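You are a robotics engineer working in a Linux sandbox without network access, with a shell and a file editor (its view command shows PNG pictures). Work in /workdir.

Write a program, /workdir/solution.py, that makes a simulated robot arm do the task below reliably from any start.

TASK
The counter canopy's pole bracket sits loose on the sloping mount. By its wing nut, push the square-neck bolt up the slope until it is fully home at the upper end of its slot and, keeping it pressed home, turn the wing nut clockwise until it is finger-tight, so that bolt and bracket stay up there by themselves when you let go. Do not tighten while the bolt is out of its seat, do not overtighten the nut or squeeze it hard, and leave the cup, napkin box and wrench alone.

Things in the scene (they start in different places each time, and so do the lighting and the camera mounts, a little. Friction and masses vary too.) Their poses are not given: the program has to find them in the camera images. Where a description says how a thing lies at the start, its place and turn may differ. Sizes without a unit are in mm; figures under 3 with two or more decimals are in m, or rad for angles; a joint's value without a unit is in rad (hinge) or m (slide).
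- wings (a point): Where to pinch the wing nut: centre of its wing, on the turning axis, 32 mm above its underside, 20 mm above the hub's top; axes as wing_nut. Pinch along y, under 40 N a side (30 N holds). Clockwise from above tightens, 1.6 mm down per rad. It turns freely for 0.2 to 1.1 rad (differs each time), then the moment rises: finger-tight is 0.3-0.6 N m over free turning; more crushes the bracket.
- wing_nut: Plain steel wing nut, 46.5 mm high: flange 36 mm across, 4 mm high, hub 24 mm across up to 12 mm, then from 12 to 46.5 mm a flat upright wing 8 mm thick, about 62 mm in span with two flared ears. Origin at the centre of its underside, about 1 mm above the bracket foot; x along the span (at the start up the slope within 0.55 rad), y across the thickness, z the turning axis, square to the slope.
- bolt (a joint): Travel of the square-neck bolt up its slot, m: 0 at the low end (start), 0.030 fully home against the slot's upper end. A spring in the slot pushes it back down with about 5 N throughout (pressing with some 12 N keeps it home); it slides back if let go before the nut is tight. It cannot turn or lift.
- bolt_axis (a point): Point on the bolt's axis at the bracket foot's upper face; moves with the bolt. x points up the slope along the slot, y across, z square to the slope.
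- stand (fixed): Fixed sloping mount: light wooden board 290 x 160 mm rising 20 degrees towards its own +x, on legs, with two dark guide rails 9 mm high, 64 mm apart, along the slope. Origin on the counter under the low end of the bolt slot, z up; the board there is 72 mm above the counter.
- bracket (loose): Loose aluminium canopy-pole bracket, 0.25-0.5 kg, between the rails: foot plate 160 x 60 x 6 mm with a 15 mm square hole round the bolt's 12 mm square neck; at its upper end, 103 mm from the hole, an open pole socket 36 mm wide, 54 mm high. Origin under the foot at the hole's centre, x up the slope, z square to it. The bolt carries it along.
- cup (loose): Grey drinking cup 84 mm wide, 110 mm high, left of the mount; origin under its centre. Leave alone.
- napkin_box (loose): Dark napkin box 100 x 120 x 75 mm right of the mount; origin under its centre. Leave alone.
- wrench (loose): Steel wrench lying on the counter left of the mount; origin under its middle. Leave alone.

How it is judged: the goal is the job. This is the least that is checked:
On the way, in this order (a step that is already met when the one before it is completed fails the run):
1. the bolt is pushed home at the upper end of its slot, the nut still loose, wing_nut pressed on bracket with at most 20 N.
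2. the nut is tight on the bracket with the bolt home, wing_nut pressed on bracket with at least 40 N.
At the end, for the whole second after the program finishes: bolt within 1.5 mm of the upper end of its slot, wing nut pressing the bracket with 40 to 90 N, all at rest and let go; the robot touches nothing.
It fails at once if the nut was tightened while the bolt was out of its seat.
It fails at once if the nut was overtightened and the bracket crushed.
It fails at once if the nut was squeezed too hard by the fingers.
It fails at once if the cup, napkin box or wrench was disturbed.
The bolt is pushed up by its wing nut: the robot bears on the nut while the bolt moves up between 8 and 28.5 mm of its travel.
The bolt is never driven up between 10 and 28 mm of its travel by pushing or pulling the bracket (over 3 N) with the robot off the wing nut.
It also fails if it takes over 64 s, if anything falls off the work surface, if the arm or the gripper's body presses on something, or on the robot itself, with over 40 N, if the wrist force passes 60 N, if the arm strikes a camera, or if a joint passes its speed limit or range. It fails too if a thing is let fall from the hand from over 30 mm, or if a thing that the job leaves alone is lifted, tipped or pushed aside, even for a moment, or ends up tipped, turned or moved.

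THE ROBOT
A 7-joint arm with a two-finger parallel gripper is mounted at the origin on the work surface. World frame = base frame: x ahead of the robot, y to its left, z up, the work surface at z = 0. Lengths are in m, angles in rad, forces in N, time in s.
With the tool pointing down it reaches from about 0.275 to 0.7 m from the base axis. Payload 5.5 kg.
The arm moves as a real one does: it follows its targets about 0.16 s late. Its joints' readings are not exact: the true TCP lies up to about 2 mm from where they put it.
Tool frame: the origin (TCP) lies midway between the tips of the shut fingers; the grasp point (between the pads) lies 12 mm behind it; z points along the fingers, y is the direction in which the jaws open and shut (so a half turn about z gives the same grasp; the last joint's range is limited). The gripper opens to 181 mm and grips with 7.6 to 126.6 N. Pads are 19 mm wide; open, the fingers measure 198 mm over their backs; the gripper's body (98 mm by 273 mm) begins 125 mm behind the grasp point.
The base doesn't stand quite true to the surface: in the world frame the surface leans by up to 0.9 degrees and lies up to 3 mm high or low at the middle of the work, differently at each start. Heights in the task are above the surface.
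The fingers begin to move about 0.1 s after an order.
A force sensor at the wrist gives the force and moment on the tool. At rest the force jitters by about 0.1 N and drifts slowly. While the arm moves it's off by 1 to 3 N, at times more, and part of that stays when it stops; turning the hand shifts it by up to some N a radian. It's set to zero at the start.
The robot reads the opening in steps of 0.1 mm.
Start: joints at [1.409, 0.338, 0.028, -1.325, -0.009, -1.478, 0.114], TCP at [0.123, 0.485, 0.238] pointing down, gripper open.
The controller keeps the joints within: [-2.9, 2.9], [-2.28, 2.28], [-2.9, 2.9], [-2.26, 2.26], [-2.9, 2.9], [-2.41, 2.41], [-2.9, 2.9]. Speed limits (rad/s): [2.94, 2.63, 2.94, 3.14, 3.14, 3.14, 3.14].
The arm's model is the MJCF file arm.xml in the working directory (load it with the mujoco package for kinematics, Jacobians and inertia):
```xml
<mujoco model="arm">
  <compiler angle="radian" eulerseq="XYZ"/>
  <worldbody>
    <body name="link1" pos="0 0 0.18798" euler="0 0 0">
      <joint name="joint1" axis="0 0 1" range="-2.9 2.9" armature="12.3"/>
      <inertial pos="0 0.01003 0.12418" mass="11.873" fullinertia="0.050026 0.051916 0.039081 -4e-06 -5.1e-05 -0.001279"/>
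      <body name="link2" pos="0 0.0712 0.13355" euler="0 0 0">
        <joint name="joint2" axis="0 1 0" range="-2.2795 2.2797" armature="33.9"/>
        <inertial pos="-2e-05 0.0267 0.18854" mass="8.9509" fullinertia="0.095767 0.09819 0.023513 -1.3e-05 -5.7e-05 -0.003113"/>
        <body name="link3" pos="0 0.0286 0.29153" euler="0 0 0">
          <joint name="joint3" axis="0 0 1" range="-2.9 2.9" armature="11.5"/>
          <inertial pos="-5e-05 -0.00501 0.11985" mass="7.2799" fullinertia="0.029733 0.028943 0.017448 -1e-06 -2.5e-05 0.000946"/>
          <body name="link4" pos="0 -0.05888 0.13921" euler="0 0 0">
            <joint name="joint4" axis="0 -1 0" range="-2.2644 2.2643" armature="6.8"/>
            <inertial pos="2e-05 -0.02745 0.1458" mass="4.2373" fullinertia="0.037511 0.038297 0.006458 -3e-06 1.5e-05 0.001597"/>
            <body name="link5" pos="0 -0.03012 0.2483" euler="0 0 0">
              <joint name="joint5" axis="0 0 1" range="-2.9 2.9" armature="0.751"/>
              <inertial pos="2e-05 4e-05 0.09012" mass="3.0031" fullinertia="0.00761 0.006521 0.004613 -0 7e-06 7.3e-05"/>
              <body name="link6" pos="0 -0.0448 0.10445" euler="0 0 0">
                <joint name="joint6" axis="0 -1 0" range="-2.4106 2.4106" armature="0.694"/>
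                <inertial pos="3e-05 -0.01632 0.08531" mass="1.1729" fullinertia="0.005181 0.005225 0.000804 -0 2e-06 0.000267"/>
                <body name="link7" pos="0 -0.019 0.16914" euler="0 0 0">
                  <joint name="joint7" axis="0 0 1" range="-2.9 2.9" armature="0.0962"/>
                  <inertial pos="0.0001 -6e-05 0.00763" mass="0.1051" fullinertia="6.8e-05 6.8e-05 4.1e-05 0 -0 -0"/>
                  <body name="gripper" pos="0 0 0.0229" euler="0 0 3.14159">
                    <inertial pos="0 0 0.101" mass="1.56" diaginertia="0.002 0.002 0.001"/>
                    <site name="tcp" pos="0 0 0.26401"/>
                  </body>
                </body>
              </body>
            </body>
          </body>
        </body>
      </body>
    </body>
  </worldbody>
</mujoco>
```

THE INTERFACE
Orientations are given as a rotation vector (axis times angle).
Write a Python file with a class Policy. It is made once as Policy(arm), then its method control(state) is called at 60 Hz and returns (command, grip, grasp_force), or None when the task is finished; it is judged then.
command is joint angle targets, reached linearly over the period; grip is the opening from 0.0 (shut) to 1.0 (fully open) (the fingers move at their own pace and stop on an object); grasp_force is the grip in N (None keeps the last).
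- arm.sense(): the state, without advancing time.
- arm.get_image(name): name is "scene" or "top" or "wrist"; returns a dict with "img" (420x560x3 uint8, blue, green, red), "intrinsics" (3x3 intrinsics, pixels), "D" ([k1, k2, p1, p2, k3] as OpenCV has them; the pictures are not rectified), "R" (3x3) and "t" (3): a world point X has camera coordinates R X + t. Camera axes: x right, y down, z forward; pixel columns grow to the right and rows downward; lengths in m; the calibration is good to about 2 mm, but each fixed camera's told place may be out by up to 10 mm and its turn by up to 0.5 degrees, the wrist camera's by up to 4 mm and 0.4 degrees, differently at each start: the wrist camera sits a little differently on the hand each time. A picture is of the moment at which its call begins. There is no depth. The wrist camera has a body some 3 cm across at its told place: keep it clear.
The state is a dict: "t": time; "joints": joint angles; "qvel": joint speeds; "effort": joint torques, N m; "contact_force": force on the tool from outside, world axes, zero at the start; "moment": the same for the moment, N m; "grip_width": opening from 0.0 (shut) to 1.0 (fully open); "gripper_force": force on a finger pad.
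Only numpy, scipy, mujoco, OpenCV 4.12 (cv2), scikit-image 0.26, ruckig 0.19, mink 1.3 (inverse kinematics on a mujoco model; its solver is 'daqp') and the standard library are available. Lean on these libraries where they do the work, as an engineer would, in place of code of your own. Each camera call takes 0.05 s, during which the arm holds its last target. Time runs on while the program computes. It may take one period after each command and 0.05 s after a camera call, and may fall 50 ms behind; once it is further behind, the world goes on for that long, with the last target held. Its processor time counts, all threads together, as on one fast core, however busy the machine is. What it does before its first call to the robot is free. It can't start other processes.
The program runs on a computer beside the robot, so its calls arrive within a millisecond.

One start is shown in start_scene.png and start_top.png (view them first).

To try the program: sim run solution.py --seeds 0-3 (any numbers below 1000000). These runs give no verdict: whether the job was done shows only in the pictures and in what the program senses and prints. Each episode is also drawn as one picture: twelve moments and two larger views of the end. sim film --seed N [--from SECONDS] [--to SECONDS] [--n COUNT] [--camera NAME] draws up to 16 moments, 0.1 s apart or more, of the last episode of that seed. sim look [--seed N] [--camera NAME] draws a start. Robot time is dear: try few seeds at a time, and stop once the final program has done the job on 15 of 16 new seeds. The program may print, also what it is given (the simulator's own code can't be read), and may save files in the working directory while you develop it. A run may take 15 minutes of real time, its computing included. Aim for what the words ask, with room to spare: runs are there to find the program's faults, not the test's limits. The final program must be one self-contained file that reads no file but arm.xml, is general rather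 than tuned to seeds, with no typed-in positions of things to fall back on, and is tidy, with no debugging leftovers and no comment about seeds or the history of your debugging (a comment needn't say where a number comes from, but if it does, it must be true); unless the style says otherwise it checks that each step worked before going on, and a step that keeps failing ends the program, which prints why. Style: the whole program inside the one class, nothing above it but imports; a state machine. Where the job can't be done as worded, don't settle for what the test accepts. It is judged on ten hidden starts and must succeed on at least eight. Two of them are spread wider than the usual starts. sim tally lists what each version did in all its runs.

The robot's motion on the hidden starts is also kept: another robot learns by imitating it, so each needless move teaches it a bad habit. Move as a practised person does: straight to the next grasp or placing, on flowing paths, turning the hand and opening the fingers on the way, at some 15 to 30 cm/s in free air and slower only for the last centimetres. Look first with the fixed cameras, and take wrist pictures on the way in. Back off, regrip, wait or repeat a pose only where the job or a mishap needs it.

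View /workdir/start_scene.png

View /workdir/start_top.png

```bash
cd /workdir; ls -la; sim --help; sim run --help; sim look --help; nproc
```

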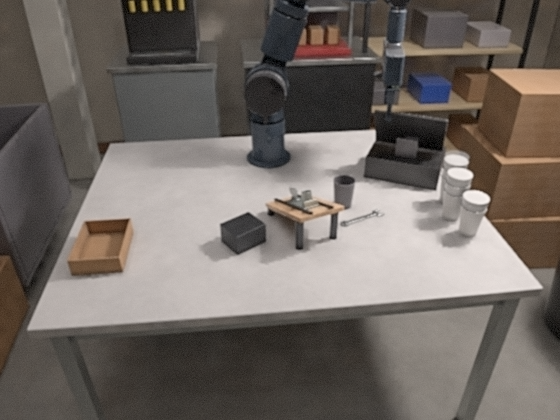

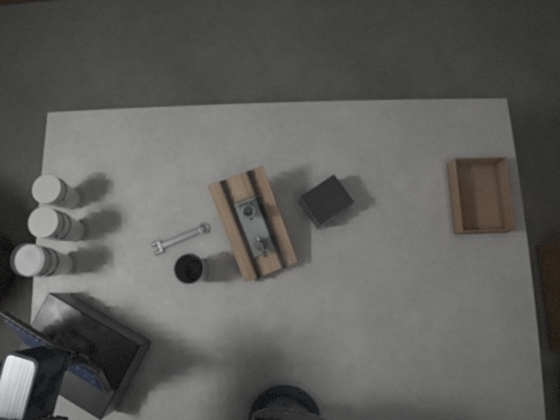

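```text
total 608
drwxr-xr-x  3 agent agent   4096 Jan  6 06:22 .
drwxr-xr-x 23 root  root    4096 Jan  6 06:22 ..
-rw-r--r--  1 agent agent   2426 Jan  1  1970 arm.xml
drwxr-xr-x  2 agent agent   4096 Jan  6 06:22 pics
-rw-r--r--  1 agent agent 325569 Jan  1  1970 start_scene.png
-rw-r--r--  1 agent agent 276649 Jan  1  1970 start_top.png
usage: sim [-h] {run,look,film,tally} ...

positional arguments:
  {run,look,film,tally}

options:
  -h, --help            show this help message and exit
usage: sim run [-h] [--seeds SEEDS] [--film] program

positional arguments:
  program

options:
  -h, --help     show this help message and exit
  --seeds SEEDS
  --film
usage: sim look [-h] [--seed SEED] [--camera CAMERA]

options:
  -h, --help       show this help message and exit
  --seed SEED
  --camera CAMERA
4
```

```bash
cd /workdir; mkdir -p dev data; cat > dev/grab.py <<'E'
import numpy as np, pickle, time
class Policy:
    def __init__(s, arm): s.arm=arm
    def control(s, st):
        d={n:s.arm.get_image(n) for n in ("scene","top","wrist")}
        d['state']=st
        pickle.dump(d,open('data/start_%d.pkl'%int(time.time()*1000),'wb'))
        np.set_printoptions(precision=4,suppress=True)
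        print(st)
        for n in ("scene","top","wrist"):
            c=d[n];print(n,c['intrinsics'].ravel(),c['D'],-np.array(c['R']).T@c['t'],np.array(c['R']).ravel())
        return None
E
sim run dev/grab.py --seeds 0-7; ls data pics
```

```text
seed 0: ran (1.45 s)
  peaks (forces smoothed over 0.04 s; joint_speed as a share of its limit): {'wrist_N': 0.03, 'joint_speed': 0.0}
  printed:
    {'t': 0.0, 'joints': array([ 1.4088,  0.3387,  0.0281, -1.3255, -0.0092, -1.4785,  0.1141]), 'qvel': array([-0.0012, -0.0004, -0.0006, -0.0004,  0.0003,  0.0022,  0.0003]), 'effort': array([  0.0235, -72.1612,  -3.4576,  25.6442,  -1.7723,  -0.0661,
             0.0044]), 'contact_force': array([0., 0., 0.]), 'moment': array([-0.0021, -0.0014, -0.0032]), 'gripper_force': 0.0, 'grip_width': 1.000331785003318}
    scene [473.9059   0.     279.8138   0.     473.9059 204.5265   0.       0.
       1.    ] [-0.0639  0.      0.      0.      0.    ] [ 1.8834 -0.1457  0.9915] [ 0.1042  0.9944  0.0165  0.5566 -0.0446 -0.8296 -0.8242  0.0956 -0.5582]
    top [415.3948   0.     276.3141   0.     415.3948 214.0722   0.       0.
       1.    ] [-0.0799  0.      0.      0.      0.    ] [ 0.3392 -0.0177  1.2113] [-0.0283 -0.9995 -0.0108 -0.9778  0.0299 -0.2074  0.2077  0.0047 -0.9782]
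    wrist [352.6278   0.     277.301    0.     352.6278 209.9601   0.       0.
       1.    ] [-0.0756  0.      0.      0.      0.    ] [0.1613 0.5579 0.481 ] [ 0.9692 -0.2463 -0.0006 -0.2398 -0.9443  0.2254 -0.0561 -0.2183 -0.9743]
seed 1: ran (1.45 s)
  peaks (forces smoothed over 0.04 s; joint_speed as a share of its limit): {'wrist_N': 0.03, 'joint_speed': 0.0}
  printed:
    {'t': 0.0, 'joints': array([ 1.4088,  0.3387,  0.0281, -1.3256, -0.0092, -1.4785,  0.1141]), 'qvel': array([-0.001 , -0.0001,  0.0013,  0.0012,  0.0007,  0.0006,  0.0007]), 'effort': array([ -0.7428, -70.9383,  -3.6368,  25.735 ,  -2.5076,  -0.0063,
             0.0042]), 'contact_force': array([0., 0., 0.]), 'moment': array([ 0.0032, -0.0073,  0.0022]), 'gripper_force': 0.0, 'grip_width': 1.000331785003318}
    scene [473.9059   0.     279.8138   0.     473.9059 204.5265   0.       0.
       1.    ] [-0.0639  0.      0.      0.      0.    ] [ 1.8994 -0.1569  0.9316] [ 0.1216  0.9926  0.0078  0.5343 -0.0588 -0.8432 -0.8365  0.1067 -0.5375]
    top [415.3948   0.     276.3141   0.     415.3948 214.0722   0.       0.
       1.    ] [-0.0799  0.      0.      0.      0.    ] [0.3317 0.0055 1.2294] [-0.04   -0.9991 -0.0109 -0.9782  0.0413 -0.2036  0.2039  0.0025 -0.979 ]
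    wrist [352.6278   0.     277.301    0.     352.6278 209.9601   0.       0.
       1.    ] [-0.0756  0.      0.      0.      0.    ] [0.1613 0.5579 0.481 ] [ 0.9692 -0.2463 -0.0006 -0.2398 -0.9443  0.2254 -0.0561 -0.2183 -0.9743]
seed 2: ran (1.45 s)
  peaks (forces smoothed over 0.04 s; joint_speed as a share of its limit): {'wrist_N': 0.03, 'joint_speed': 0.0}
  printed:
    {'t': 0.0, 'joints': array([ 1.4088,  0.3387,  0.0281, -1.3255, -0.0092, -1.4785,  0.1141]), 'qvel': array([ 0.0006,  0.0006,  0.0008, -0.0009,  0.0005,  0.0007,  0.    ]), 'effort': array([  0.2053, -72.3982,  -3.4164,  25.6246,  -2.4082,  -0.0745,
            -0.0008]), 'contact_force': array([0., 0., 0.]), 'moment': array([ 0.0008,  0.0042, -0.0023]), 'gripper_force': 0.0, 'grip_width': 1.000331785003318}
    scene [473.9059   0.     279.8138   0.     473.9059 204.5265   0.       0.
       1.    ] [-0.0639  0.      0.      0.      0.    ] [ 1.8986 -0.1382  0.9736] [ 0.1034  0.9946 -0.0055  0.5558 -0.0624 -0.829  -0.8249  0.0826 -0.5593]
    top [415.3948   0.     276.3141   0.     415.3948 214.0722   0.       0.
       1.    ] [-0.0799  0.      0.      0.      0.    ] [0.3281 0.0067 1.2352] [-0.1047 -0.9945 -0.0093 -0.9708  0.1042 -0.216   0.2157 -0.0136 -0.9764]
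    wrist [352.6278   0.     277.301    0.     352.6278 209.9601   0.       0.
       1.    ] [-0.0756  0.      0.      0.      0.    ] [0.1613 0.5579 0.481 ] [ 0.9692 -0.2463 -0.0006 -0.2398 -0.9443  0.2254 -0.0561 -0.2183 -0.9743]
seed 3: ran (1.45 s)
  peaks (forces smoothed over 0.04 s; joint_speed as a share of its limit): {'wrist_N': 0.05, 'joint_speed': 0.0}
  printed:
    {'t': 0.0, 'joints': array([ 1.4088,  0.3387,  0.0281, -1.3255, -0.0092, -1.4785,  0.1141]), 'qvel': array([ 0.0001,  0.0007, -0.0003, -0.0007, -0.    , -0.0002, -0.    ]), 'effort': array([  0.8656, -71.9922,  -3.02  ,  25.6498,  -2.3132,  -0.0518,
             0.0054]), 'contact_force': array([0., 0., 0.]), 'moment': array([-0.0021, -0.0029, -0.0045]), 'gripper_force': 0.0, 'grip_width': 1.000331785003318}
    scene [473.9059   0.     279.8138   0.     473.9059 204.5265   0.       0.
       1.    ] [-0.0639  0.      0.      0.      0.    ] [ 1.8871 -0.1469  0.9905] [ 0.1032  0.9947 -0.0016  0.5692 -0.0604 -0.82   -0.8157  0.0837 -0.5724]
    top [415.3948   0.     276.3141   0.     415.3948 214.0722   0.       0.
       1.    ] [-0.0799  0.      0.      0.      0.    ] [ 0.3256 -0.0023  1.2306] [ 0.0233 -0.9997 -0.0078 -0.9803 -0.0213 -0.1965  0.1963  0.0122 -0.9805]
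    wrist [352.6278   0.     277.301    0.     352.6278 209.9601   0.       0.
       1.    ] [-0.0756  0.      0.      0.      0.    ] [0.1613 0.5579 0.481 ] [ 0.9692 -0.2463 -0.0006 -0.2398 -0.9443  0.2254 -0.0561 -0.2183 -0.9743]
seed 4: ran (1.45 s)
  peaks (forces smoothed over 0.04 s; joint_speed as a share of its limit): {'wrist_N': 0.05, 'joint_speed': 0.0}
  printed:
    {'t': 0.0, 'joints': array([ 1.4088,  0.3387,  0.0281, -1.3255, -0.0092, -1.4785,  0.1141]), 'qvel': array([-0.0004, -0.0005, -0.0006,  0.0005,  0.    , -0.0006,  0.0001]), 'effort': array([ -0.5497, -54.8037,  -3.5267,  25.7406,  -1.8133,   0.0102,
            -0.0021]), 'contact_force': array([0., 0., 0.]), 'moment': array([ 0.0084, -0.006 ,  0.009 ]), 'gripper_force': 0.0, 'grip_width': 1.000331785003318}
    scene [473.9059   0.     279.8138   0.     473.9059 204.5265   0.       0.
       1.    ] [-0.0639  0.      0.      0.      0.    ] [ 1.9074 -0.1162  0.9683] [ 0.1059  0.9943 -0.0124  0.532  -0.0672 -0.8441 -0.8401  0.0828 -0.5361]
    top [415.3948   0.     276.3141   0.     415.3948 214.0722   0.       0.
       1.    ] [-0.0799  0.      0.      0.      0.    ] [ 0.3292 -0.0059  1.2333] [ 0.0843 -0.9964  0.005  -0.9745 -0.0835 -0.2082  0.2079  0.0127 -0.9781]
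    wrist [352.6278   0.     277.301    0.     352.6278 209.9601   0.       0.
       1.    ] [-0.0756  0.      0.      0.      0.    ] [0.1613 0.5579 0.481 ] [ 0.9692 -0.2463 -0.0006 -0.2398 -0.9443  0.2254 -0.0561 -0.2183 -0.9743]
seed 5: ran (1.45 s)
  peaks (forces smoothed over 0.04 s; joint_speed as a share of its limit): {'wrist_N': 0.03, 'joint_speed': 0.0}
  printed:
    {'t': 0.0, 'joints': array([ 1.4088,  0.3387,  0.0281, -1.3256, -0.0092, -1.4785,  0.1141]), 'qvel': array([-0.0006, -0.001 ,  0.0004, -0.    ,  0.0004, -0.002 , -0.0005]), 'effort': array([  0.0625, -72.6055,  -3.5194,  34.4135,  -1.7766,  -0.0914,
             0.0065]), 'contact_force': array([0., 0., 0.]), 'moment': array([-0.0007,  0.0019,  0.003 ]), 'gripper_force': 0.0, 'grip_width': 1.000331785003318}
    scene [473.9059   0.     279.8138   0.     473.9059 204.5265   0.       0.
       1.    ] [-0.0639  0.      0.      0.      0.    ] [ 1.8917 -0.1597  0.9713] [ 0.0937  0.9952  0.0287  0.552  -0.0279 -0.8334 -0.8286  0.0939 -0.552 ]
    top [415.3948   0.     276.3141   0.     415.3948 214.0722   0.       0.
       1.    ] [-0.0799  0.      0.      0.      0.    ] [ 0.3288 -0.0006  1.2163] [-0.1096 -0.9939 -0.0156 -0.9727  0.1105 -0.2042  0.2046 -0.0072 -0.9788]
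    wrist [352.6278   0.     277.301    0.     352.6278 209.9601   0.       0.
       1.    ] [-0.0756  0.      0.      0.      0.    ] [0.1613 0.5579 0.481 ] [ 0.9692 -0.2463 -0.0006 -0.2398 -0.9443  0.2254 -0.0561 -0.2183 -0.9743]
seed 6: ran (1.45 s)
  peaks (forces smoothed over 0.04 s; joint_speed as a share of its limit): {'wrist_N': 0.04, 'joint_speed': 0.0}
  printed:
    {'t': 0.0, 'joints': array([ 1.4088,  0.3387,  0.0281, -1.3255, -0.0092, -1.4785,  0.1141]), 'qvel': array([ 0.    , -0.0006, -0.0003,  0.0002,  0.0002, -0.    ,  0.0001]), 'effort': array([ -0.6126, -55.1628,  -3.6423,  34.5444,  -2.5057,  -0.0248,
             0.0009]), 'contact_force': array([0., 0., 0.]), 'moment': array([0.0037, 0.0013, 0.0017]), 'gripper_force': 0.0, 'grip_width': 1.000331785003318}
    scene [473.9059   0.     279.8138   0.     473.9059 204.5265   0.       0.
       1.    ] [-0.0639  0.      0.      0.      0.    ] [ 1.8962 -0.1424  0.9702] [ 0.1097  0.994   0.0049  0.5485 -0.0564 -0.8342 -0.8289  0.0942 -0.5514]
    top [415.3948   0.     276.3141   0.     415.3948 214.0722   0.       0.
       1.    ] [-0.0799  0.      0.      0.      0.    ] [ 0.367  -0.0131  1.2269] [ 0.0142 -0.9999  0.0031 -0.9829 -0.0145 -0.1833  0.1834 -0.0004 -0.983 ]
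    wrist [352.6278   0.     277.301    0.     352.6278 209.9601   0.       0.
       1.    ] [-0.0756  0.      0.      0.      0.    ] [0.1613 0.5579 0.481 ] [ 0.9692 -0.2463 -0.0006 -0.2398 -0.9443  0.2254 -0.0561 -0.2183 -0.9743]
seed 7: ran (1.45 s)
  peaks (forces smoothed over 0.04 s; joint_speed as a share of its limit): {'wrist_N': 0.04, 'joint_speed': 0.0}
  printed:
    {'t': 0.0, 'joints': array([ 1.4088,  0.3387,  0.0281, -1.3256, -0.0092, -1.4785,  0.1141]), 'qvel': array([ 0.    ,  0.0001,  0.0009, -0.0009,  0.0003,  0.0007, -0.0005]), 'effort': array([  0.4807, -72.6435,  -3.3325,  34.4199,  -2.3797,  -0.0969,
             0.0048]), 'contact_force': array([0., 0., 0.]), 'moment': array([-0.0045,  0.003 ,  0.0082]), 'gripper_force': 0.0, 'grip_width': 1.000331785003318}
    scene [473.9059   0.     279.8138   0.     473.9059 204.5265   0.       0.
       1.    ] [-0.0639  0.      0.      0.      0.    ] [ 1.8696 -0.1629  0.9574] [ 0.1262  0.992  -0.0088  0.547  -0.077  -0.8336 -0.8276  0.1004 -0.5523]
    top [415.3948   0.     276.3141   0.     415.3948 214.0722   0.       0.
       1.    ] [-0.0799  0.      0.      0.      0.    ] [ 0.3037 -0.0218  1.211 ] [ 0.1096 -0.994  -0.0039 -0.9668 -0.1057 -0.2326  0.2308  0.0292 -0.9726]
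    wrist [352.6278   0.     277.301    0.     352.6278 209.9601   0.       0.
       1.    ] [-0.0756  0.      0.      0.      0.    ] [0.1613 0.5579 0.481 ] [ 0.9692 -0.2463 -0.0006 -0.2398 -0.9443  0.2254 -0.0561 -0.2183 -0.9743]
8 run
data:
start_1799216604128.pkl
start_1799216604287.pkl
start_1799216604293.pkl
start_1799216604437.pkl
start_1799216615167.pkl
start_1799216615248.pkl
start_1799216615531.pkl
start_1799216615641.pkl

pics:
```

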